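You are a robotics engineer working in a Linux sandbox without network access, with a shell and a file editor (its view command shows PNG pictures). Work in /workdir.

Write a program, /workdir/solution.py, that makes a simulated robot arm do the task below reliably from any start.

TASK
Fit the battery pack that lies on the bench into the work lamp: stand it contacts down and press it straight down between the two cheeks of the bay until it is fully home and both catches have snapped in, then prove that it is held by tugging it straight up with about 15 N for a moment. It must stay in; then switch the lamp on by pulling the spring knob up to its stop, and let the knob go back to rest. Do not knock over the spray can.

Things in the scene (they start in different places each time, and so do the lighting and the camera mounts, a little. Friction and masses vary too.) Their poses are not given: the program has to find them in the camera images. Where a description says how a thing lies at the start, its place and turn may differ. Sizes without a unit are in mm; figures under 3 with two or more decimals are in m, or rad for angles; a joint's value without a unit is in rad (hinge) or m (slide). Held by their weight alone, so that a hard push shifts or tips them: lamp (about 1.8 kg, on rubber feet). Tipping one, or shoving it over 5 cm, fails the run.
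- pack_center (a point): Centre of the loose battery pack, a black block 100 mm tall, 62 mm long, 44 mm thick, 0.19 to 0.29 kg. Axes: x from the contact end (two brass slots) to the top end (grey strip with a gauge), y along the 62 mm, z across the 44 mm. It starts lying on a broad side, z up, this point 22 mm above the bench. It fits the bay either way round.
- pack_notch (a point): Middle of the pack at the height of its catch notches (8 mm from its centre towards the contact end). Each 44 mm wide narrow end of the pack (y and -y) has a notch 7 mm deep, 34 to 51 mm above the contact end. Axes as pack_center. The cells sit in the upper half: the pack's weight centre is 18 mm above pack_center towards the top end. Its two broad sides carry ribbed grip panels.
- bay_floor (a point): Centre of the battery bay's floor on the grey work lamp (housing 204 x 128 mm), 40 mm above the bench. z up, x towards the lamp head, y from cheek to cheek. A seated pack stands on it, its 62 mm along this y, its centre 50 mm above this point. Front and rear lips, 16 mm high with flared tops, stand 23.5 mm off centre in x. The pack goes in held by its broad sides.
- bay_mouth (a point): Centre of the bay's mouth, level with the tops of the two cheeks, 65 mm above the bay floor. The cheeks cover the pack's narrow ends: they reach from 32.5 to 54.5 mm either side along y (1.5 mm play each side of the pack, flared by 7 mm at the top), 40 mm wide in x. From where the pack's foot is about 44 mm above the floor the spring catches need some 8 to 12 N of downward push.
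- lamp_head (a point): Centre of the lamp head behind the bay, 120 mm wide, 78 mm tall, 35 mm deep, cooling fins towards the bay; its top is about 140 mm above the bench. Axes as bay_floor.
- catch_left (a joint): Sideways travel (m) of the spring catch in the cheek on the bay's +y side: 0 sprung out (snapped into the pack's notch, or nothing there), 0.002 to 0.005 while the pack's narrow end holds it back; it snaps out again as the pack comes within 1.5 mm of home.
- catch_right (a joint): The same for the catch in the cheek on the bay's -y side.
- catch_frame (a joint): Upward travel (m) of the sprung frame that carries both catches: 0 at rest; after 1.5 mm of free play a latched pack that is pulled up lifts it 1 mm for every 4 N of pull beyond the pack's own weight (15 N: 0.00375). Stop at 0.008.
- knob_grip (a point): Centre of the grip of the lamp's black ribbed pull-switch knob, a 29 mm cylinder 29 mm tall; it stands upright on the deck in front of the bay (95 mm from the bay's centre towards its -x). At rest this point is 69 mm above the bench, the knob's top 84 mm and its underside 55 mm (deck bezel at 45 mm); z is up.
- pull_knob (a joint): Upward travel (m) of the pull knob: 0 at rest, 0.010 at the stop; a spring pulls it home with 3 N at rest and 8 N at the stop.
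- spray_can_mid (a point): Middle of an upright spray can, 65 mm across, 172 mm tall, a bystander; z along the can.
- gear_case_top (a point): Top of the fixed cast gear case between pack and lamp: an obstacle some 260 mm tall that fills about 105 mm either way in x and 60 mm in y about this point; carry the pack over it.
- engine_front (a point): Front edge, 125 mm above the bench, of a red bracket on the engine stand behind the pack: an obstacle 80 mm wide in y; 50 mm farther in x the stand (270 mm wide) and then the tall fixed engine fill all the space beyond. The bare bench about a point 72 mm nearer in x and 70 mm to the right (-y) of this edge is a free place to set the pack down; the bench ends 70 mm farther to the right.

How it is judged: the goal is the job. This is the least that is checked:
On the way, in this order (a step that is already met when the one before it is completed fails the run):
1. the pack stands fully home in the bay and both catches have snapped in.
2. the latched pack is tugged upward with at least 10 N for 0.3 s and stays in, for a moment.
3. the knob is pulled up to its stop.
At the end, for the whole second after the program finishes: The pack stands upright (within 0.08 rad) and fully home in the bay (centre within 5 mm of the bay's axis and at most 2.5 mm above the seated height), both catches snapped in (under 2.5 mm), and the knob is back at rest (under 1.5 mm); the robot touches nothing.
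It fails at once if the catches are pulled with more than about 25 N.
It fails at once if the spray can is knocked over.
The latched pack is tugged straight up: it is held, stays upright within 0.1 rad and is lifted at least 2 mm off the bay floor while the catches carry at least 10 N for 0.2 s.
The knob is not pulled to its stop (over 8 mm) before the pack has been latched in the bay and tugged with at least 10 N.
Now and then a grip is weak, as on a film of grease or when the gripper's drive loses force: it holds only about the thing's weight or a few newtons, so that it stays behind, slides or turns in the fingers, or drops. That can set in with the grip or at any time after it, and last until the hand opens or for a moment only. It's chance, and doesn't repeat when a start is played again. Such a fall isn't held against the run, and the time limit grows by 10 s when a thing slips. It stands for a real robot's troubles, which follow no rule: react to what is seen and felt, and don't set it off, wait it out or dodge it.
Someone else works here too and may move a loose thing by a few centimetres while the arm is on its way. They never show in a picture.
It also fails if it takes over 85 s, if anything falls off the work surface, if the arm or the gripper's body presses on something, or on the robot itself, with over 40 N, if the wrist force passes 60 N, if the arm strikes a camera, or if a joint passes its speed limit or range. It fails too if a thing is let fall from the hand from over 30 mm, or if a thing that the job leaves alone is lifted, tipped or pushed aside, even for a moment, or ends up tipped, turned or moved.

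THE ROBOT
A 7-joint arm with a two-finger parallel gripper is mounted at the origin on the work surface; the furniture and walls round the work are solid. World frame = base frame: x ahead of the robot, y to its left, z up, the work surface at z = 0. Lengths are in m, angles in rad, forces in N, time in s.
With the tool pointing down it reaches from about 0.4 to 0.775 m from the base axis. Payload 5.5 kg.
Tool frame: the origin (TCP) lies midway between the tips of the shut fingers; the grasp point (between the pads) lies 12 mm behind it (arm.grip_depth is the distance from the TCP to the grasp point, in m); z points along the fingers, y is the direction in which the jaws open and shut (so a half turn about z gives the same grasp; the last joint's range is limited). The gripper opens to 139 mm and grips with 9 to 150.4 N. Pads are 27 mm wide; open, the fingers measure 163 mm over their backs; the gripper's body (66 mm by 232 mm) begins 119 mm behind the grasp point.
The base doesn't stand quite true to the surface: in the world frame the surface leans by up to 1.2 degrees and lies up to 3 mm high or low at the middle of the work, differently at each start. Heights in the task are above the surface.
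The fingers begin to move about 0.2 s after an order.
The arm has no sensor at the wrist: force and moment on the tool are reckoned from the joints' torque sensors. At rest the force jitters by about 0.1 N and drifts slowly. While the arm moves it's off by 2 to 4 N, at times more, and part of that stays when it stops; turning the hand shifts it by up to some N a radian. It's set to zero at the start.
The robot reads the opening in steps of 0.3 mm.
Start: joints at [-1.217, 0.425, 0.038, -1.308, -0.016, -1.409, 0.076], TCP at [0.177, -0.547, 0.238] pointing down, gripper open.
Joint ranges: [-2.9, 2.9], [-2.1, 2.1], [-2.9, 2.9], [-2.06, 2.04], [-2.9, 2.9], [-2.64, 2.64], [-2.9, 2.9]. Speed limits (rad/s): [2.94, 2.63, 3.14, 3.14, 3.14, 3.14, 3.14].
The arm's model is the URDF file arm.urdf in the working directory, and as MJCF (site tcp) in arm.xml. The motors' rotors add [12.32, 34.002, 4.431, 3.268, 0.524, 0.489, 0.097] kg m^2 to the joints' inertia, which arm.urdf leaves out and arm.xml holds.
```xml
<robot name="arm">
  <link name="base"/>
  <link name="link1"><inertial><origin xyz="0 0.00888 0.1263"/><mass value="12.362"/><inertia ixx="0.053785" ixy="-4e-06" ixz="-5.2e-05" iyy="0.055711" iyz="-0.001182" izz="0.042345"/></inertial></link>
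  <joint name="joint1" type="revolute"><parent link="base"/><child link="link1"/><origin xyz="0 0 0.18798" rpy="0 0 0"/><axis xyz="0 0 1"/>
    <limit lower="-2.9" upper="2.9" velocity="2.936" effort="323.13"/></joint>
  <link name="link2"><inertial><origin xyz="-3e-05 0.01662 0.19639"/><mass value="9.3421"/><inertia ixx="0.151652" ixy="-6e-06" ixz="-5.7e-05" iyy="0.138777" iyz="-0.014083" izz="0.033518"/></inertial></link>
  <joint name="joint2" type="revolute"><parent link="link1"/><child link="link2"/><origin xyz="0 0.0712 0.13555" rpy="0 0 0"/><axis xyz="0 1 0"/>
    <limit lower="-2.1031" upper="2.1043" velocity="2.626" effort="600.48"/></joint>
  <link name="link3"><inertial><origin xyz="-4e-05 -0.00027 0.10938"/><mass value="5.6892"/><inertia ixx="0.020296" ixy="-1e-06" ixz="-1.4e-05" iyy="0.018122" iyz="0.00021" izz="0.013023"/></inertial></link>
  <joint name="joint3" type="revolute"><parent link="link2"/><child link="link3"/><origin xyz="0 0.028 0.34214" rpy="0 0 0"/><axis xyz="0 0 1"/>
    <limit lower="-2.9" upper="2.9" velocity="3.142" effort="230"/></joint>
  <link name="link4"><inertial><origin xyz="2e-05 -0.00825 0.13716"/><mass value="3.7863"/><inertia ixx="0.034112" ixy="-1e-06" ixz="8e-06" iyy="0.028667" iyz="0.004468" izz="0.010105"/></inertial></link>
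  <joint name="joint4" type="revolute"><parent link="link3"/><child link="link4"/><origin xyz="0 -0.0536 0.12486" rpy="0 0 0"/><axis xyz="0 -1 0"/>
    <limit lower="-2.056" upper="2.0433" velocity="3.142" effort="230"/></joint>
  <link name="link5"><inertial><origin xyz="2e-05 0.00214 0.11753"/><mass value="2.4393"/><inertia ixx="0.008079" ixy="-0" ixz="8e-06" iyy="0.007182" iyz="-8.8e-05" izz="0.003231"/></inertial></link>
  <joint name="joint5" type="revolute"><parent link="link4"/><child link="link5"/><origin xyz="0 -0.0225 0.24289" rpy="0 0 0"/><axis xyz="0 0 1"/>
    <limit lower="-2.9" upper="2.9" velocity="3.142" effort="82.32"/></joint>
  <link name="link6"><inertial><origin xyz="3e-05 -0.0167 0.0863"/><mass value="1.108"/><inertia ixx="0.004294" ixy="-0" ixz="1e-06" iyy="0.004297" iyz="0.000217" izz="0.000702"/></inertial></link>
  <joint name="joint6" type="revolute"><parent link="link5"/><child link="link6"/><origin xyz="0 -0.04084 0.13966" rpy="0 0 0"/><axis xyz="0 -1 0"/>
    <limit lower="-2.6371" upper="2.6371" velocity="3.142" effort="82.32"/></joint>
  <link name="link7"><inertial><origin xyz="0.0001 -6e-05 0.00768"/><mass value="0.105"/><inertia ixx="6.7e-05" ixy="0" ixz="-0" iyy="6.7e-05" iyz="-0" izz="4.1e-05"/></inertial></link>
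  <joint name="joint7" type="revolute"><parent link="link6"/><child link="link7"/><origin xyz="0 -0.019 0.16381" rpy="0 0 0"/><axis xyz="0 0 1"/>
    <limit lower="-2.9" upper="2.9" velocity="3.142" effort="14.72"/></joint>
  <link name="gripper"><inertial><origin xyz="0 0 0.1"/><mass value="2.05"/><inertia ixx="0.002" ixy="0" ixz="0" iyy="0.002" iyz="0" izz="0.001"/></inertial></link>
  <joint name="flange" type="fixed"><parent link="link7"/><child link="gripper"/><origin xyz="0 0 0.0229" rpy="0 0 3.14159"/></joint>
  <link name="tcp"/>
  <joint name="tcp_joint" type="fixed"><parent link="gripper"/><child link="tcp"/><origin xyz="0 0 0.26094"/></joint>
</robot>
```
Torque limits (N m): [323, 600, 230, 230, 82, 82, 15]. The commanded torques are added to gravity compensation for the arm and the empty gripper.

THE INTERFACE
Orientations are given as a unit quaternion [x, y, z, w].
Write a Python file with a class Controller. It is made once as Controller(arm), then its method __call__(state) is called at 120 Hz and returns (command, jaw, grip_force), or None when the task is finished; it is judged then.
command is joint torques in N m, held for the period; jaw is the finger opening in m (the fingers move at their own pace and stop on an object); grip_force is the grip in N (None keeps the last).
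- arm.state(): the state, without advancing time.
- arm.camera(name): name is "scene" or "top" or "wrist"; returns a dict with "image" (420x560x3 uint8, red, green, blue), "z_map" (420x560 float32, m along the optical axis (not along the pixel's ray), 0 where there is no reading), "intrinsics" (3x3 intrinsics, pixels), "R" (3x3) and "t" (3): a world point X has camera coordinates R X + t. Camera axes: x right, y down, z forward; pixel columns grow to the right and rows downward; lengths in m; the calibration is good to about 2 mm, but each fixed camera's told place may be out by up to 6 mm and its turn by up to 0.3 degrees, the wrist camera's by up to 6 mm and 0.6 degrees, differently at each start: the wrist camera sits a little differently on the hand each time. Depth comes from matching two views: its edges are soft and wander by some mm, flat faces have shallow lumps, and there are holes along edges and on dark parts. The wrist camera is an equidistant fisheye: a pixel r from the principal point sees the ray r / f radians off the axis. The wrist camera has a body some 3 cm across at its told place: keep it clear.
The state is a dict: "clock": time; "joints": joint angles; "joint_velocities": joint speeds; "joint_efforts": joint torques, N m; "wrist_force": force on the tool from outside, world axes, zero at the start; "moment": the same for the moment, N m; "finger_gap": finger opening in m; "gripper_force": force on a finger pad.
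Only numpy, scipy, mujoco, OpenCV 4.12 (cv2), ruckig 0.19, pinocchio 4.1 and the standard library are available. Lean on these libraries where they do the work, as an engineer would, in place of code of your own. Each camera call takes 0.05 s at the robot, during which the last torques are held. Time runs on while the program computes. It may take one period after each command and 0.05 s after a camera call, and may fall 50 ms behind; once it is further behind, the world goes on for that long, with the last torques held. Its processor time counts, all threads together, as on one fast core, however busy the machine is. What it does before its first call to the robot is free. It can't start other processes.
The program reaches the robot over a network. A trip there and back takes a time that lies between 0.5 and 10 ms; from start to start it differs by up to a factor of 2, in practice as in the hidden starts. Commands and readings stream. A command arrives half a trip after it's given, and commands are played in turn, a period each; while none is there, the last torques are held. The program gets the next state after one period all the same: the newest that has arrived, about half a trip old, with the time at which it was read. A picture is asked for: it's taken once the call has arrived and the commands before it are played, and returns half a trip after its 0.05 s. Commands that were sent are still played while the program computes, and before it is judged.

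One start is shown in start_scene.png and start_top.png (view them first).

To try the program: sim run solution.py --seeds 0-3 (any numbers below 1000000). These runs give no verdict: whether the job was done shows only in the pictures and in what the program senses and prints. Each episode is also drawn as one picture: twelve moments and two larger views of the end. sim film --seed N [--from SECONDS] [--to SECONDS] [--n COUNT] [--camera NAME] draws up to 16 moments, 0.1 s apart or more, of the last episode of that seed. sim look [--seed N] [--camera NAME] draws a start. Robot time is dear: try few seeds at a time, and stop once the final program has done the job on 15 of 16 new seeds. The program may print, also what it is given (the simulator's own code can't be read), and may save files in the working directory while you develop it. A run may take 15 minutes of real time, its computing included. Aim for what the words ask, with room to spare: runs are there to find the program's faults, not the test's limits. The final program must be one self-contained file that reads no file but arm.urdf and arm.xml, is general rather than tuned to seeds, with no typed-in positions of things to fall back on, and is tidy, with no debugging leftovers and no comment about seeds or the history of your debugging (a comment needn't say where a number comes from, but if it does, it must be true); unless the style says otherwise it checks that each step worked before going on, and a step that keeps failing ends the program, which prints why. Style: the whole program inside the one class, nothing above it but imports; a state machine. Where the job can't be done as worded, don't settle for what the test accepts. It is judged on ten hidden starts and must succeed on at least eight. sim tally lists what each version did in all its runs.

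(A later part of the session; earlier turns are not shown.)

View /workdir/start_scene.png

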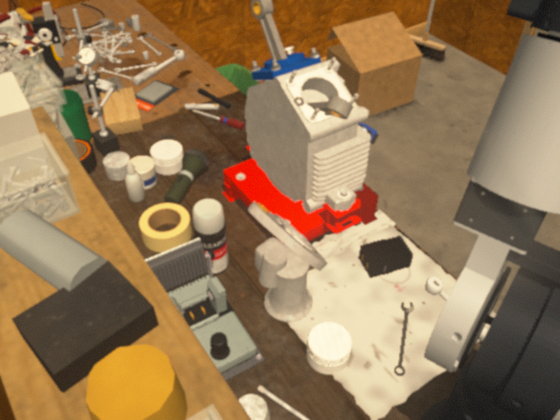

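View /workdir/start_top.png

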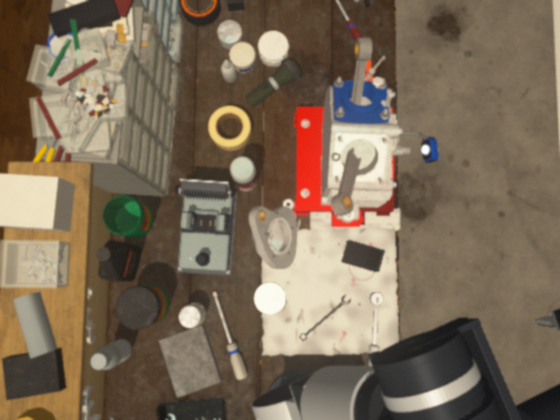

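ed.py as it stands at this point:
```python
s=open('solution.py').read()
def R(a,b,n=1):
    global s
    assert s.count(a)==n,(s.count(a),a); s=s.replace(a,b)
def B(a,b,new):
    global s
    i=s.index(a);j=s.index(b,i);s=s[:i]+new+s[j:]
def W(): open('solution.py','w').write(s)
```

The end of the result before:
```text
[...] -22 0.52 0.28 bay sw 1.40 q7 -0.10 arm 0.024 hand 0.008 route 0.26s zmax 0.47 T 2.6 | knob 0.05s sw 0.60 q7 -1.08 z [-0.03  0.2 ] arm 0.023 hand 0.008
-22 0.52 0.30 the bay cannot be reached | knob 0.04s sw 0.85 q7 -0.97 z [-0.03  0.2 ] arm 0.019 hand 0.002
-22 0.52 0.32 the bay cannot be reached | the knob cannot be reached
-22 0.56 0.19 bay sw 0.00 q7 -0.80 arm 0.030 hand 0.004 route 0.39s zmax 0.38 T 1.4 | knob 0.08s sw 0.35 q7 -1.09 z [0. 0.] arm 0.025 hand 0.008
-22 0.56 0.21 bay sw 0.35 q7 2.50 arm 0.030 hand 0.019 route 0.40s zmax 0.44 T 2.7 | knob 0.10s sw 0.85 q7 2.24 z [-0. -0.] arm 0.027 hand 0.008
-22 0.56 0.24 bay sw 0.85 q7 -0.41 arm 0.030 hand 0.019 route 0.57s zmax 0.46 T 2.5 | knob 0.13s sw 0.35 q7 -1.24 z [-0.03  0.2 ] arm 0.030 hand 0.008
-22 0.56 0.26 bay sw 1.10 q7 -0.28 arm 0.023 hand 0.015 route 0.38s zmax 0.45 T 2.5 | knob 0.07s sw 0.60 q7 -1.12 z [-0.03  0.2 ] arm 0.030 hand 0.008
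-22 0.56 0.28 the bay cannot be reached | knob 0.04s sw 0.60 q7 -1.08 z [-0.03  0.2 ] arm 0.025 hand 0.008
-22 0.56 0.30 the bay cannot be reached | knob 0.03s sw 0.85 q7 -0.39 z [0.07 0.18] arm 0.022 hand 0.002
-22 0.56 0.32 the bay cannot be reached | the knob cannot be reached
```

```bash
cd /workdir; python - <<'E'
from ed import *
R("            if room > -0.004 and (best is None","            if room > -0.006 and (best is None")
R("if way and room > -0.004:\n                way.q,","if way and room > -0.01:        # at a pinch most of the hand's margin may be used up\n                way.q,")
W()
E
cat solution.py devtail.py > dev.py; sim run dev.py --seeds 2-5
```

```text
seed 2: ran (48.02 s, 3.39 s of it while the program computed)
  peaks (forces smoothed over 0.04 s; joint_speed as a share of its limit): {'wrist_N': 20.36, 'joint_speed': 0.7}; upsets: ['pack was moved 19 mm at 4.0 s']
  printed:
      3.2 calibrate rest fit [ 0.3961 -0.1527  0.0204] [-1.9337 -1.6542 -0.6262] 2.4 deg q 1.00 [ 0.72  0.69 -0.  ]
      5.1 pick rest fit [ 0.4127 -0.1617  0.0204] [16.6516 -8.9998  0.0499] 0.5 deg q 1.00 [-0.72 -0.7   0.  ]
    5.1 s, pick: the pack has been moved
      6.1 inspect_pack rest fit [ 0.4128 -0.1614  0.0203] [-1.2052 -0.438  -0.6349] 1.6 deg q 1.00 [0.7  0.71 0.  ]
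      7.1 pick rest fit [ 0.4127 -0.1617  0.0204] [-0.0921 -0.2193  0.1323] 0.8 deg q 1.00 [-0.71 -0.71 -0.  ]
      7.8 pick rest fit [ 0.4123 -0.1621  0.0205] [-0.3734 -0.4405  0.1006] 0.4 deg q 1.00 [-0.7  -0.71 -0.  ]
      9.0 pick held fit [ 0.0858 -0.     -0.0174] 0.2 deg q 1.00
      9.5 pick held fit [-0.184  -0.     -0.1054] 0.3 deg q 1.00
      11.5 set_down held fit [0.0089 0.     0.0773] 0.1 deg q 1.00
      13.2 set_down press 6.0 N max 31.0 mm -> 24.5 mm 6.1 N [-0.0332  0.0612] foot -39.7
      13.3 set_down press 2.5 N max 0.0 mm -> -0.0 mm 1.8 N [ 0.0419 -0.0601] foot -39.5
      16.4 inspect_pack rest fit [ 0.4013 -0.1767  0.0481] [-0.7252  3.3122 -1.0425] 3.7 deg q 1.00 [-0.  0.  1.]
      17.6 pick rest fit [ 0.4008 -0.1784  0.0489] [-0.4701 -1.7357  0.8031] 2.4 deg q 1.00 [-0.  0.  1.]
      18.3 pick rest fit [ 0.4012 -0.1785  0.0488] [ 0.4245 -0.0365 -0.0682] 2.0 deg q 1.00 [ 0. -0.  1.]
      19.5 pick held fit [-0.0746 -0.     -0.2052] 0.5 deg q 1.00
      20.0 pick held fit [-0.0512  0.     -0.1567] 0.4 deg q 1.00
      22.1 carry held fit [-0.0873  0.     -0.3233] 0.6 deg q 1.00
      22.1 carry knob [-0.4728  0.7554  0.0285]
      22.1 carry lamp True [0.5011 0.2132 0.001 ] -18.2 [0.4132 0.2421 0.084 ] mount [ 0.5183 -4.4679 -1.5569 -0.2208 -3.3808 -4.0313] [33, 36, 43, 36, 43, 199, 41, 24, 83, 75]
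      22.9 carry knob [-0.9634 -1.079   0.0562]
      22.9 carry held fit [ 0.1956 -0.     -0.2223] 0.5 deg q 1.00
      25.6 insert press 22.0 N max 90.0 mm -> 47.7 mm 22.1 N [0.6262 0.3006] foot 36.5
      26.4 insert press 2.0 N max 0.0 mm -> -1.7 mm 2.7 N [-0.4537 -0.1801] foot 39.1
      26.6 insert held fit [ 0.7253 -0.      0.1383] 1.1 deg q 1.00
    26.6 s, insert: the pack jams 39 mm above the floor
      28.2 carry held fit [-0.0686 -0.     -0.1236] 0.5 deg q 1.00
      28.2 carry knob [-0.5071  0.2805  0.2928]
      28.2 carry lamp True [0.5013 0.213  0.0009] -18.0 [0.4122 0.242  0.0843] mount [ 0.5183 -4.4679 -1.5569 -0.2208 -3.3808 -4.0313] [33, 36, 43, 36, 43, 199, 41, 24, 83, 75]
      29.1 carry knob [ 0.0845 -0.8775 -0.227 ]
      29.1 carry held fit [ 0.0345  0.     -0.2277] 0.4 deg q 1.00
      31.6 insert press 22.0 N max 90.0 mm -> 47.6 mm 21.5 N [0.6131 0.3604] foot 36.5
      32.1 insert press 2.0 N max 0.0 mm -> -0.9 mm 2.6 N [-0.3094 -0.1953] foot 38.6
      32.3 insert held fit [0.8418 0.     0.1614] 1.2 deg q 1.00
    32.3 s, insert: the pack jams 39 mm above the floor
      33.9 carry held fit [-0.0646 -0.     -0.2496] 0.9 deg q 1.00
      33.9 carry knob [-0.6948  0.3643  0.1226]
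      33.9 carry lamp True [0.5014 0.213  0.0009] -17.8 [0.4119 0.2417 0.0841] mount [ 0.5183 -4.4679 -1.5569 -0.2208 -3.3808 -4.0313] [33, 36, 43, 36, 43, 199, 41, 24, 83, 75]
      34.7 carry knob [ 0.693  -0.0611  0.0745]
      34.7 carry held fit [ 0.0415 -0.     -0.254 ] 0.3 deg q 1.00
      37.4 insert press 22.0 N max 90.0 mm -> 47.5 mm 21.7 N [0.5384 0.3247] foot 36.7
      39.7 insert press 2.0 N max 0.0 mm -> -5.1 mm 2.6 N [-0.3678 -0.0551] foot 42.6
      39.8 insert held fit [0.7792 0.     0.1752] 1.2 deg q 1.00
    39.8 s, insert: the pack jams 43 mm above the floor
      41.4 carry held fit [-0.2398 -0.     -0.3805] 0.8 deg q 1.00
      41.4 carry knob [-0.5893 -0.583   0.1898]
      41.4 carry lamp True [0.5013 0.2129 0.0009] -18.3 [0.412  0.2425 0.0842] mount [ 0.5183 -4.4679 -1.5569 -0.2208 -3.3808 -4.0313] [33, 36, 43, 36, 43, 199, 41, 24, 83, 75]
      42.1 carry knob [-0.2285 -1.2404  0.0543]
      42.1 carry held fit [-0.0426  0.     -0.2397] 0.5 deg q 1.00
      44.8 insert press 22.0 N max 90.0 mm -> 47.6 mm 21.9 N [0.5925 0.3275] foot 36.7
      46.4 insert press 2.0 N max 0.0 mm -> -2.9 mm 2.6 N [-0.4343 -0.1575] foot 40.4
      46.5 insert held fit [0.7924 0.     0.216 ] 1.1 deg q 1.00
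    46.5 s, insert: the pack jams 40 mm above the floor
    Giving up in insert: the pack jams 40 mm above the floor
    map_scene@0.0 calibrate@0.0 pick@3.2 inspect_pack@5.1 pick@6.1 set_down@9.5 inspect_pack@13.7 pick@16.4 carry@20.0 insert@22.9 carry@26.6 insert@29.1 carry@32.3 insert@34.7 carry@39.8 insert@42.1
    friction [1.2  1.19 0.96 1.19 1.07 1.12 1.13]
    data/r219647_1732.pkl
seed 3: ran (47.73 s, 2.84 s of it while the program computed)
  peaks (forces smoothed over 0.04 s; joint_speed as a share of its limit): {'wrist_N': 20.35, 'joint_speed': 0.7}; upsets: ['pack was moved 25 mm at 1.2 s']
  printed:
      3.3 calibrate rest fit [ 0.3777 -0.1521  0.0205] [-0.2945 -0.148  -0.5615] 1.1 deg q 1.00 [ 0.85  0.53 -0.  ]
      5.0 pick rest fit [ 0.3766 -0.1523  0.017 ] [-1.1027 -0.1402 -3.4808] 1.7 deg q 1.00 [-0.83 -0.55  0.  ]
      5.7 pick rest fit [ 0.375  -0.1533  0.017 ] [-1.6233 -1.0243 -0.0053] 0.1 deg q 1.00 [-0.83 -0.56  0.  ]
      7.0 pick held fit [-0.1602 -0.     -0.148 ] 0.4 deg q 1.00
      7.5 pick held fit [-0.0322  0.      0.0153] 0.1 deg q 1.00
      9.7 set_down held fit [-0.0026 -0.      0.0188] 0.0 deg q 1.00
      11.7 set_down press 6.0 N max 31.0 mm -> 27.7 mm 6.1 N [-0.2238  0.0964] foot -43.1
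      11.8 set_down press 2.5 N max 0.0 mm -> -0.0 mm 1.6 N [ 0.0217 -0.0522] foot -43.0
      14.8 inspect_pack rest fit [ 0.4025 -0.1785  0.0447] [ 1.4619  1.4535 -1.2473] 0.9 deg q 1.00 [-0. -0.  1.]
      15.9 pick rest fit [ 0.3998 -0.1788  0.045 ] [-2.6188 -0.2225  0.2185] 0.9 deg q 0.99 [ 0. -0.  1.]
      16.6 pick rest fit [ 0.3998 -0.1786  0.045 ] [-0.0036  0.1232  0.0723] 0.5 deg q 1.00 [-0. -0.  1.]
      17.9 pick held fit [ 0.1231 -0.     -0.2588] 0.4 deg q 1.00
      18.3 pick held fit [-0.1124 -0.     -0.149 ] 0.6 deg q 1.00
      20.5 carry held fit [-0.0231 -0.     -0.3999] 1.3 deg q 1.00
      20.5 carry knob [-1.1983  1.7625 -3.7788]
      20.5 carry lamp True [ 0.4773  0.2401 -0.0034] -8.8 [0.384  0.2546 0.0802] mount [ 0.5254 -0.3698  3.5343  3.2762  3.3402  3.277 ] [43, 26, 54, 19, 63, 41]
      21.2 carry knob [ 1.423   0.2379 -0.1017]
      21.2 carry held fit [-0.1363  0.     -0.3032] 0.8 deg q 1.00
      23.8 insert press 22.0 N max 90.0 mm -> 47.6 mm 21.2 N [ 0.5379 -0.2098] foot 36.6
      25.4 insert press 2.0 N max 0.0 mm -> -2.6 mm 2.7 N [-0.5473  0.0301] foot 40.1
      25.6 insert held fit [ 0.0403  0.     -0.1005] 0.6 deg q 1.00
    25.6 s, insert: the pack jams 40 mm above the floor
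      27.3 carry held fit [-0.1475 -0.     -0.3765] 1.2 deg q 1.00
      27.3 carry knob [-1.3479  0.9608 -3.9506]
      27.3 carry lamp True [ 0.4775  0.2399 -0.0034] -9.1 [0.3845 0.2549 0.08  ] mount [ 0.5254 -0.3698  3.5343  3.2762  3.3402  3.277 ] [43, 26, 54, 19, 63, 41]
      28.1 carry knob [ 0.9728 -0.3367  0.1161]
      28.1 carry held fit [-0.2218 -0.     -0.3783] 1.0 deg q 1.00
      30.5 insert press 22.0 N max 90.0 mm -> 47.5 mm 21.0 N [ 0.5626 -0.38  ] foot 36.7
      32.0 insert press 2.0 N max 0.0 mm -> -2.4 mm 2.6 N [-0.5689  0.116 ] foot 39.9
      32.1 insert held fit [ 0.1697  0.     -0.1316] 0.5 deg q 1.00
    32.1 s, insert: the pack jams 40 mm above the floor
      33.8 carry held fit [-0.2618  0.     -0.497 ] 1.4 deg q 1.00
      33.8 carry knob [-1.7842  1.2995 -4.0008]
      33.8 carry lamp True [ 0.4774  0.2398 -0.0034] -9.1 [0.3842 0.2548 0.08  ] mount [ 0.5254 -0.3698  3.5343  3.2762  3.3402  3.277 ] [43, 26, 54, 19, 63, 41]
      34.6 carry knob [0.9334 0.3414 0.0533]
      34.6 carry held fit [-0.1074  0.     -0.336 ] 0.9 deg q 1.00
      37.3 insert press 22.0 N max 90.0 mm -> 47.4 mm 21.2 N [ 0.5614 -0.3552] foot 36.8
      40.2 insert press 2.0 N max 0.0 mm -> -5.3 mm 2.6 N [-0.4312 -0.1902] foot 42.9
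      40.3 insert held fit [0.3888 0.     0.0564] 0.0 deg q 1.00
    40.3 s, insert: the pack jams 43 mm above the floor
      42.0 carry held fit [-0.2759  0.     -0.4195] 1.4 deg q 1.00
      42.0 carry knob [-1.3025  0.6293 -4.1986]
      42.0 carry lamp True [ 0.477   0.2399 -0.0034] -9.3 [0.3846 0.255  0.0798] mount [ 0.5254 -0.3698  3.5343  3.2762  3.3402  3.277 ] [43, 26, 54, 19, 63, 41]
      42.8 carry knob [ 0.5974 -0.7139  0.3321]
      42.8 carry held fit [ 0.0929  0.     -0.292 ] 0.8 deg q 1.00
      45.4 insert press 22.0 N max 90.0 mm -> 47.6 mm 21.5 N [ 0.6231 -0.3216] foot 36.6
      46.2 insert press 2.0 N max 0.0 mm -> -1.3 mm 2.7 N [-0.6347  0.0183] foot 38.9
      46.3 insert held fit [ 0.1874  0.     -0.1322] 0.5 deg q 1.00
    46.3 s, insert: the pack jams 39 mm above the floor
    Giving up in insert: the pack jams 39 mm above the floor
    map_scene@0.0 calibrate@0.0 pick@3.3 set_down@7.5 inspect_pack@12.2 pick@14.8 carry@18.3 insert@21.2 carry@25.6 insert@28.1 carry@32.1 insert@34.6 carry@40.3 insert@42.8
    friction [1.23 1.22 0.96 1.12 1.05 1.17 1.13]
    data/r219644_1735.pkl
seed 4: ran (9.82 s, 2.2 s of it while the program computed)
  peaks (forces smoothed over 0.04 s; joint_speed as a share of its limit): {'wrist_N': 5.38, 'joint_speed': 0.68}
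  printed:
      3.2 calibrate rest fit [ 0.4012 -0.1902  0.0204] [ 1.1532 -3.2226 -0.7939] 0.6 deg q 1.00 [ 0.62  0.78 -0.  ]
      5.5 pick rest fit [ 0.4013 -0.1895  0.0224] [0.1048 0.7088 1.9703] 1.5 deg q 1.00 [-0.64 -0.77  0.  ]
      6.1 pick rest fit [ 0.4011 -0.1892  0.0223] [-0.1985  0.3315 -0.0996] 0.2 deg q 1.00 [-0.65 -0.76  0.  ]
      7.4 pick held fit [-1.9872  0.     -3.5137] 0.1 deg q 0.97
      7.9 pick held fit [-0.3367  0.     -0.4299] 0.1 deg q 0.96
    7.9 s, set_down: no free path
    Giving up in set_down: no free path
    map_scene@0.0 calibrate@0.0 pick@3.2 set_down@7.9
    friction [1.06 1.04 1.   1.07 1.03 1.24 1.09]
    data/r219559_1737.pkl
seed 5: ran (42.01 s, 2.73 s of it while the program computed)
  peaks (forces smoothed over 0.04 s; joint_speed as a share of its limit): {'wrist_N': 20.98, 'joint_speed': 0.7}
  printed:
      3.2 calibrate rest fit [ 0.3894 -0.1766  0.0205] [-0.5644 -0.6406 -0.4471] 1.4 deg q 1.00 [ 0.89  0.46 -0.  ]
      4.9 pick rest fit [ 0.3866 -0.1788  0.0215] [-2.7863 -2.1345  0.9913] 0.0 deg q 1.00 [-0.89 -0.46  0.  ]
      5.5 pick rest fit [ 0.3866 -0.1791  0.0213] [-0.023  -0.2914 -0.1962] 0.1 deg q 1.00 [-0.89 -0.46  0.  ]
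      6.8 pick held fit [-0.0406 -0.      0.1318] 0.1 deg q 1.00
      7.2 pick held fit [-0.22    0.      0.0545] 0.0 deg q 1.00
      9.5 set_down held fit [0.0001 0.     0.0026] 0.2 deg q 1.00
      10.9 set_down press 6.0 N max 31.0 mm -> 24.3 mm 6.2 N [0.0569 0.1201] foot -39.5
      11.0 set_down press 2.5 N max 0.0 mm -> -0.0 mm 1.5 N [ 0.0231 -0.0639] foot -39.4
      13.9 inspect_pack rest fit [ 0.4015 -0.1762  0.0496] [-0.4592  2.7736 -1.0392] 0.5 deg q 1.00 [0. 0. 1.]
      15.1 pick rest fit [ 0.4024 -0.1778  0.0492] [ 0.8924 -1.5271 -0.326 ] 1.8 deg q 0.99 [0. 0. 1.]
      15.7 pick rest fit [ 0.402  -0.1781  0.0491] [-0.4211 -0.3904 -0.1685] 0.7 deg q 1.00 [0. 0. 1.]
      17.0 pick held fit [0.2759 0.     0.073 ] 0.3 deg q 1.00
      17.4 pick held fit [ 0.3408 -0.      0.0289] 0.4 deg q 1.00
      20.4 carry held fit [-0.1285  0.     -0.0488] 1.0 deg q 1.00
      20.4 carry knob [-1.4482 -2.2005 -0.1354]
      20.4 carry lamp True [0.5419 0.229  0.0009] -13.8 [0.4508 0.2514 0.0839] mount [-0.8003  3.8704 -0.5247 -1.3406  0.5933 -0.3932] [22, 20, 60, 14, 30, 44]
      21.4 carry knob [ 1.539  -0.1551 -0.0009]
      21.4 carry held fit [ 0.1278  0.     -0.0358] 0.7 deg q 1.00
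      26.6 insert press 22.0 N max 90.0 mm -> 89.9 mm 1.2 N [-0.0208  0.2408] foot -5.1
      26.6 insert press 2.0 N max 0.0 mm -> 0.0 mm 1.2 N [-0.0019 -0.0051] foot -5.1
      26.8 insert held fit [ 0.1174  0.     -8.0403] 0.2 deg q 1.00
    The pack slipped by 8 mm and 0 degrees
    26.8 s, insert: the fingers slid while pressing
      27.9 regrip held fit [0.6057 0.     0.138 ] 0.4 deg q 1.00
      29.0 insert press 22.0 N max 8.0 mm -> 4.1 mm 22.0 N [-0.1793 -0.1935] foot -1.9
      29.2 insert press 2.0 N max 0.0 mm -> -0.1 mm 1.4 N [-0.2396 -0.0029] foot -0.9
      29.3 insert held fit [1.2156 0.     0.28  ] 1.0 deg q 1.00
      29.5 tug press 14.5 N max 1.0 mm -> 0.8 mm -0.2 N [0.0719 0.2281] foot -0.1
      31.2 tug press 14.5 N max 5.7 mm -> 4.2 mm 14.3 N [-0.1867  0.0662] foot 4.3
    Tug: 14.3 N, 5.0 mm up
      32.2 tug press 2.0 N max 5.0 mm -> 4.8 mm 0.2 N [ 0.1253 -0.2031] foot -1.0
      32.4 tug held fit [1.2893 0.     0.5211] 1.2 deg q 1.00
      34.3 pull_knob knob [-1.2141 -0.2898  0.2051]
      38.9 pull_knob press 10.0 N max 13.0 mm -> 9.8 mm 9.1 N [-0.0119 -0.0007] 
    Knob: 9.1 N at 9.8 mm
      39.4 pull_knob press 1.0 N max 9.8 mm -> 9.6 mm -2.8 N [ 0.033  -0.0144] 
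      40.5 verify knob [-0.1159 -0.151  -0.0972]
      40.5 verify rest fit [0.5408 0.2293 0.0897] [-0.5583  0.1043 -0.2027] 0.9 deg q 0.99 [ 0. -0.  1.]
    Done after 40.5 s
    map_scene@0.0 calibrate@0.0 pick@3.2 set_down@7.2 inspect_pack@11.3 pick@13.9 carry@17.4 insert@21.4 regrip@26.8 insert@27.9 tug@29.3 let_go@32.4 pull_knob@33.4 verify@39.8
    friction [1.2  1.24 0.95 1.14 1.1  1.16 1.18]
    data/r219649_1733.pkl
seed 2 drawn, picture: /workdir/pics/film_12_2.png
seed 3 drawn, picture: /workdir/pics/film_12_3.png
seed 4 drawn, picture: /workdir/pics/film_12_4.png
seed 5 drawn, picture: /workdir/pics/film_12_5.png
4 run
```

```bash
cd /workdir; cat > fz.py <<'E'
import pickle,sys,numpy as np,mujoco
np.set_printoptions(linewidth=200,precision=2,suppress=True)
m=mujoco.MjModel.from_xml_path('arm.xml');d=mujoco.MjData(m)
log,pics=pickle.load(open(sys.argv[1],'rb'));t0,t1=map(float,sys.argv[2:4]);k=int(sys.argv[4]) if len(sys.argv)>4 else 4
p=[p for p in pics if p['t_']<=t0+.01 and p['held'] is not None][-1];Li=np.linalg.inv(p['lamp']);M0=None
for l in [l for l in log if t0<=l['clock']<=t1][::k]:
    d.qpos[:]=l['joints'];mujoco.mj_kinematics(m,d);T=np.eye(4);T[:3,:3]=d.site_xmat[0].reshape(3,3);T[:3,3]=d.site_xpos[0]
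    P=Li@l['base']@T@p['held'];f=P@[-.05,0,0,1]
    if M0 is None: M0=l['moment']
    print('%.2f'%l['clock'],f[:3]*1e3-[0,0,40],Li[:3,:3]@(l['base'][:3,:3]@l['wrist_force']-l['tare']),Li[:3,:3]@(l['moment']-M0),'%.1f %.0f'%(l['finger_gap']*1e3,l['gripper_force']))
E
python fz.py data/r219131_1598.pkl 27.6 28.1 2;echo; python fz.py data/r219647_1732.pkl 24.3 26.5 6; echo; python fz.py data/r219649_1733.pkl 22.8 24.6 5; sim film --seed 2 --from 24 --to 26 --n 4 --camera wrist
```

```text
27.60 [-0.01 -0.07 47.06] [-0.51 -0.55 -0.06] [0. 0. 0.] 43.7 70
27.62 [-0.01 -0.07 46.56] [-0.45 -0.61  0.1 ] [-0.   -0.    0.01] 43.7 70
27.63 [-0.01 -0.07 46.06] [-0.47 -0.52 -0.04] [-0.02 -0.   -0.02] 43.7 70
27.65 [-0.02 -0.08 45.56] [-0.57 -0.42  0.  ] [ 0.   -0.01  0.01] 43.7 70
27.67 [-0.01 -0.08 45.05] [-0.48 -0.58  0.29] [ 0.01 -0.   -0.01] 43.7 70
27.68 [-0.   -0.09 44.56] [-0.5  -1.    0.35] [-0.01 -0.02 -0.03] 43.7 70
27.70 [ 0.01 -0.07 44.07] [-0.08 -0.54  0.69] [-0.03 -0.01 -0.04] 43.7 70
27.72 [ 0.02 -0.12 43.58] [-0.24 -1.11  1.62] [-0.31 -0.01 -0.02] 43.7 70
27.73 [ 0.04 -0.24 43.1 ] [-0.66 -1.57  3.94] [-0.32  0.03 -0.  ] 43.7 70
27.75 [ 0.09 -0.35 42.65] [-0.89 -0.43  6.73] [0.   0.09 0.01] 43.7 70
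27.77 [ 0.17 -0.39 42.21] [-0.7  -0.5   7.21] [ 0.    0.07 -0.  ] 43.7 70
27.78 [ 0.25 -0.37 41.79] [-0.79 -0.25  7.6 ] [ 0.04  0.09 -0.  ] 43.7 70
27.80 [ 0.33 -0.33 41.35] [-0.5  -0.04  8.21] [ 0.05  0.07 -0.01] 43.7 70
27.82 [ 0.41 -0.3  40.9 ] [-0.61 -0.15  8.33] [ 0.01  0.1  -0.01] 43.7 70
27.83 [ 0.5  -0.26 40.45] [-0.33 -0.28  8.67] [-0.    0.08 -0.01] 43.7 70
27.85 [ 0.57 -0.24 39.99] [-0.57  0.02  8.92] [-0.02  0.09 -0.01] 43.7 70
27.87 [ 0.62 -0.21 39.52] [-0.28 -0.07  9.43] [-0.04  0.05 -0.02] 43.7 70
27.88 [ 0.68 -0.19 39.06] [-0.16  0.11  9.46] [-0.04  0.08 -0.01] 43.7 70
27.90 [ 0.74 -0.19 38.59] [-0.05 -0.14  9.84] [-0.08  0.05 -0.02] 43.7 70
27.92 [ 0.78 -0.18 38.11] [-0.43  0.09 10.08] [-0.06  0.06 -0.01] 43.7 70
27.93 [ 0.85 -0.18 37.66] [-1.87 -0.1  20.17] [-0.07  0.44  0.02] 43.7 70
27.95 [ 0.97 -0.16 37.31] [-3.1   0.24 30.68] [-0.04  0.99  0.  ] 43.7 70
27.97 [ 1.   -0.19 36.87] [ 3.38  1.37 -0.8 ] [ 0.15 -0.89  0.02] 43.7 70
27.98 [ 0.91 -0.25 36.38] [ 0.74 -0.66 -2.39] [-0.14 -0.04  0.  ] 43.7 70
28.00 [ 0.72 -0.16 36.02] [ 1.11 -0.64  2.69] [-0.13 -0.4  -0.01] 43.7 70
28.02 [ 0.53 -0.04 35.7 ] [-0.06  0.72  2.03] [ 0.04 -0.23 -0.02] 43.7 70
28.03 [ 0.43 -0.01 35.45] [ 1.18 -0.9   2.33] [-0.18 -0.29 -0.01] 43.7 70
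28.05 [ 0.33  0.05 35.26] [ 1.14 -0.6   2.14] [-0.16 -0.31 -0.04] 43.7 70
28.07 [ 0.27  0.09 35.1 ] [ 0.73 -0.24  2.45] [-0.11 -0.23 -0.03] 43.7 70
28.08 [ 0.24  0.07 34.97] [ 1.05 -0.64  2.59] [-0.17 -0.22 -0.05] 43.7 70
28.10 [ 0.2   0.04 34.84] [ 0.85 -0.5   2.6 ] [-0.14 -0.2  -0.04] 43.7 70

24.30 [ 0.06 -0.06 52.11] [0.13 0.07 0.87] [0. 0. 0.] 43.7 70
24.35 [ 0.05 -0.09 50.79] [ 0.4  -0.33  0.79] [ 0.01 -0.    0.01] 43.7 70
24.40 [ 0.03 -0.13 49.45] [ 0.5  -0.56  0.18] [-0.01 -0.02  0.02] 43.7 70
24.45 [ 0.03 -0.11 48.15] [0.65 0.03 0.5 ] [ 0.01 -0.03 -0.  ] 43.7 70
24.50 [ 0.01 -0.09 46.79] [ 0.41 -0.13 -0.02] [-0.01 -0.03 -0.  ] 43.7 70
24.55 [-0.01 -0.09 45.45] [ 0.86 -0.17  0.58] [-0.02 -0.03  0.  ] 43.7 70
24.60 [-0.02 -0.12 44.09] [ 0.69 -0.21  0.77] [-0.01 -0.01 -0.01] 43.7 70
24.65 [ 0.03  0.1  42.81] [0.23 0.05 4.65] [0.2  0.12 0.05] 43.7 70
24.70 [ 0.23  0.18 41.99] [ 0.48 -0.5   6.78] [0.04 0.16 0.05] 43.7 70
24.75 [ 0.34  0.08 41.51] [ 0.09 -0.73  7.47] [0.03 0.07 0.06] 43.7 70
24.80 [ 0.38  0.11 41.08] [ 0.28 -0.57  7.95] [0.06 0.02 0.07] 43.7 70
24.85 [ 0.41  0.14 40.61] [ 0.18 -1.03  8.35] [0.03 0.04 0.07] 43.7 70
24.90 [ 0.44  0.15 40.16] [ 0.73 -1.11  9.03] [0.01 0.04 0.08] 43.7 70
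24.95 [ 0.45  0.17 39.72] [ 0.93 -0.93  9.45] [0.02 0.04 0.08] 43.7 70
25.00 [ 0.45  0.17 39.3 ] [ 0.72 -0.83  9.77] [0.02 0.01 0.07] 43.7 70
25.05 [ 0.45  0.14 38.89] [ 0.75 -1.14  9.59] [ 0.01 -0.03  0.07] 43.7 70
25.10 [ 0.44  0.14 38.48] [ 0.79 -0.54 10.13] [ 0.01 -0.03  0.05] 43.7 70
25.15 [ 0.44  0.15 38.07] [ 0.82 -0.51 10.19] [ 0.04 -0.01  0.05] 43.7 70
25.20 [ 0.45  0.16 37.66] [ 0.3  -0.73 14.75] [0.03 0.05 0.05] 43.7 70
25.25 [ 0.49  0.19 37.45] [-0.04 -0.58 19.63] [0.02 0.21 0.04] 43.7 70
25.30 [ 0.48  0.2  37.42] [ 0.13 -0.53 19.72] [0.01 0.15 0.05] 43.7 70
25.35 [ 0.48  0.2  37.41] [ 0.08 -0.69 20.2 ] [0.01 0.13 0.04] 43.7 70
25.40 [ 0.48  0.19 37.38] [ 0.26 -0.67 21.01] [0.01 0.09 0.06] 43.7 70
25.45 [ 0.47  0.19 37.35] [ 0.28 -0.66 21.42] [0.01 0.05 0.05] 43.7 70
25.50 [ 0.5   0.24 37.32] [-0.28 -0.89 22.21] [-0.02  0.23  0.05] 43.7 70
25.55 [ 0.49  0.24 37.29] [-0.24 -1.13 22.8 ] [-0.03  0.19  0.06] 43.7 70
25.60 [ 0.5   0.23 37.28] [ 0.11 -1.14 23.33] [-0.02  0.16  0.05] 43.7 70
25.65 [ 0.46  0.2  37.32] [ 0.73 -0.57 15.36] [-0.07 -0.04  0.05] 43.7 70
25.70 [ 0.41  0.08 37.5 ] [ 1.19 -0.73  8.72] [-0.04 -0.3   0.07] 43.7 70
25.75 [ 0.41  0.06 37.69] [ 1.1  -0.6   8.06] [ 0.1  -0.24  0.07] 43.7 70
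25.80 [ 0.4   0.   37.83] [ 1.4  -0.42  5.27] [ 0.1  -0.27  0.05] 43.7 70
25.85 [ 0.36 -0.06 37.89] [ 1.62 -0.34  4.07] [ 0.13 -0.35  0.05] 43.7 70
25.90 [ 0.36 -0.08 37.94] [ 1.65 -0.46  3.51] [ 0.13 -0.3   0.05] 43.7 70
25.95 [ 0.34 -0.1  38.02] [ 1.7  -0.22  3.09] [ 0.13 -0.29  0.05] 43.7 70
26.00 [ 0.28 -0.05 38.14] [ 1.75 -0.11  3.24] [ 0.12 -0.29  0.04] 43.7 70
26.05 [ 0.24 -0.05 38.28] [ 1.83 -0.22  3.19] [ 0.1  -0.26  0.04] 43.7 70
26.10 [ 0.2  -0.05 38.42] [ 1.83 -0.3   2.96] [ 0.11 -0.26  0.04] 43.7 70
26.15 [ 0.16 -0.1  38.53] [ 1.78 -0.43  2.94] [ 0.12 -0.24  0.05] 43.7 70
26.20 [ 0.14 -0.09 38.65] [ 1.59 -0.64  3.09] [ 0.12 -0.2   0.06] 43.7 70
26.25 [ 0.13 -0.11 38.75] [ 1.4  -0.63  3.07] [ 0.13 -0.17  0.07] 43.7 70
26.30 [ 0.12 -0.13 38.82] [ 1.28 -0.59  2.81] [ 0.14 -0.16  0.07] 43.7 70
26.35 [ 0.1  -0.13 38.87] [ 1.47 -0.62  2.82] [ 0.14 -0.2   0.07] 43.7 70
26.40 [ 0.11 -0.11 38.93] [ 1.12 -0.6   2.74] [ 0.14 -0.18  0.07] 43.7 70
26.45 [ 0.11 -0.11 38.98] [ 1.19 -0.78  2.77] [ 0.13 -0.15  0.07] 43.7 70
26.50 [ 0.11 -0.1  38.98] [ 1.13 -0.68  2.62] [ 0.12 -0.13  0.08] 43.7 70

22.80 [ 0.01 -0.11 48.89] [-1.58  1.04 -0.11] [0. 0. 0.] 44.0 46
22.84 [ 0.   -0.08 47.71] [-1.54  1.23 -0.49] [-0.06  0.03 -0.02] 44.0 46
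22.88 [-0.01 -0.08 46.52] [-1.42  0.86 -1.22] [-0.18  0.05 -0.07] 44.0 46
22.93 [-0.   -0.09 45.33] [-1.08  0.04 -0.61] [-0.35 -0.05 -0.18] 44.0 46
22.97 [ 0.   -0.08 44.12] [-1.58  0.65 -0.5 ] [-0.18  0.01 -0.08] 44.0 46
23.01 [ 0.04 -0.02 42.93] [-1.55  1.67  0.34] [ 0.1   0.08 -0.05] 44.0 46
23.05 [ 0.2   0.12 41.91] [-1.75  0.49  4.68] [-0.32  0.13 -0.16] 44.0 46
23.09 [ 0.36  0.1  41.25] [-1.84  0.67  5.17] [-0.28  0.25 -0.12] 44.0 46
23.13 [ 0.4   0.02 40.68] [-2.15  0.55  5.31] [-0.36  0.36 -0.14] 44.0 46
23.18 [ 0.38 -0.05 40.08] [-1.86  0.27  5.45] [-0.39  0.24 -0.18] 44.0 46
23.22 [ 0.37 -0.09 39.44] [-1.64  0.46  5.8 ] [-0.31  0.11 -0.18] 44.0 46
23.26 [ 0.37 -0.11 38.78] [-1.51  0.25  5.83] [-0.31  0.09 -0.16] 44.0 46
23.30 [ 0.36 -0.11 38.11] [-2.03  0.18  5.94] [-0.32  0.23 -0.11] 44.0 46
23.34 [ 0.35 -0.1  37.44] [-2.09  0.5   6.01] [-0.27  0.18 -0.09] 44.0 46
23.38 [ 0.35 -0.1  36.76] [-1.94  0.16  6.39] [-0.29  0.09 -0.14] 44.0 46
23.43 [ 0.35 -0.1  36.12] [-1.87  0.28  5.94] [-0.28  0.13 -0.12] 44.0 46
23.47 [ 0.34 -0.09 35.5 ] [-1.67  0.38  6.24] [-0.24  0.11 -0.09] 44.0 46
23.51 [ 0.33 -0.08 34.87] [-1.68  0.16  6.13] [-0.28  0.11 -0.12] 44.0 46
23.55 [ 0.33 -0.08 34.25] [-1.96  0.13  5.93] [-0.36  0.15 -0.14] 44.0 46
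23.59 [ 0.32 -0.08 33.63] [-1.88 -0.09  5.92] [-0.38  0.13 -0.15] 44.0 46
23.63 [ 0.32 -0.06 33.01] [-1.88  0.01  5.73] [-0.39  0.18 -0.14] 44.0 46
23.68 [ 0.33 -0.05 32.39] [-2.02 -0.25  6.89] [-0.46  0.17 -0.18] 43.7 70
23.72 [ 0.36 -0.06 31.8 ] [-2.16 -0.33  7.23] [-0.46  0.23 -0.16] 43.7 70
23.76 [ 0.38 -0.06 31.29] [-1.74 -0.59  7.54] [-0.54  0.1  -0.25] 43.7 70
23.80 [ 0.4  -0.05 30.83] [-1.5  -0.86  8.13] [-0.66  0.07 -0.31] 43.7 70
23.84 [ 0.41 -0.04 30.41] [-1.69 -1.09  8.34] [-0.74  0.07 -0.37] 43.7 70
23.88 [ 0.42 -0.03 30.03] [-1.6  -0.82  8.58] [-0.68  0.08 -0.33] 43.7 70
23.93 [ 0.43 -0.03 29.66] [-1.42 -0.88  9.02] [-0.67  0.06 -0.33] 43.7 70
23.97 [ 0.43 -0.02 29.31] [-1.61 -0.92  9.71] [-0.74  0.13 -0.31] 43.7 70
24.01 [ 0.48 -0.   29.07] [-2.67 -0.9  16.09] [-0.75  0.41 -0.31] 43.7 70
24.05 [ 0.5  -0.03 28.93] [-2.5  -1.17 18.68] [-0.8   0.4  -0.32] 43.7 70
24.09 [ 0.49 -0.   28.9 ] [-2.56 -1.1  19.31] [-0.82  0.4  -0.33] 43.7 70
24.13 [ 0.5   0.03 28.88] [-2.76 -1.27 19.82] [-0.84  0.41 -0.34] 43.7 70
24.18 [ 0.48  0.07 28.84] [-2.62 -1.38 21.05] [-0.87  0.34 -0.34] 43.7 70
24.22 [ 0.47  0.11 28.8 ] [-1.92 -1.15 19.79] [-0.77  0.24 -0.34] 43.7 70
24.26 [ 0.48  0.12 28.63] [-1.8  -1.58 12.  ] [-0.45  0.09 -0.36] 43.7 70
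24.30 [ 0.35  0.11 27.99] [-1.56 -1.05  0.43] [-0.79 -0.04 -0.37] 43.7 70
24.34 [ 0.04 -0.04 27.14] [-1.57 -0.39  1.02] [-0.64  0.04 -0.26] 43.7 70
24.38 [-0.21 -0.11 26.43] [-1.58 -0.61  0.61] [-0.6   0.03 -0.27] 43.7 70
24.43 [-0.36 -0.13 25.7 ] [-1.76 -0.5   1.65] [-0.61  0.17 -0.24] 43.7 70
24.47 [-0.51 -0.13 24.62] [-2.1  -0.36  0.74] [-0.56  0.28 -0.19] 43.7 70
24.51 [-0.6  -0.14 23.5 ] [-2.22 -0.36  1.17] [-0.54  0.3  -0.18] 43.7 70
24.55 [-0.64 -0.17 22.42] [-1.97 -0.42  0.66] [-0.59  0.33 -0.21] 43.7 70
24.59 [-0.64 -0.18 21.38] [-1.97 -0.59  0.37] [-0.64  0.36 -0.22] 43.7 70
picture: /workdir/pics/part_1_2.png
```

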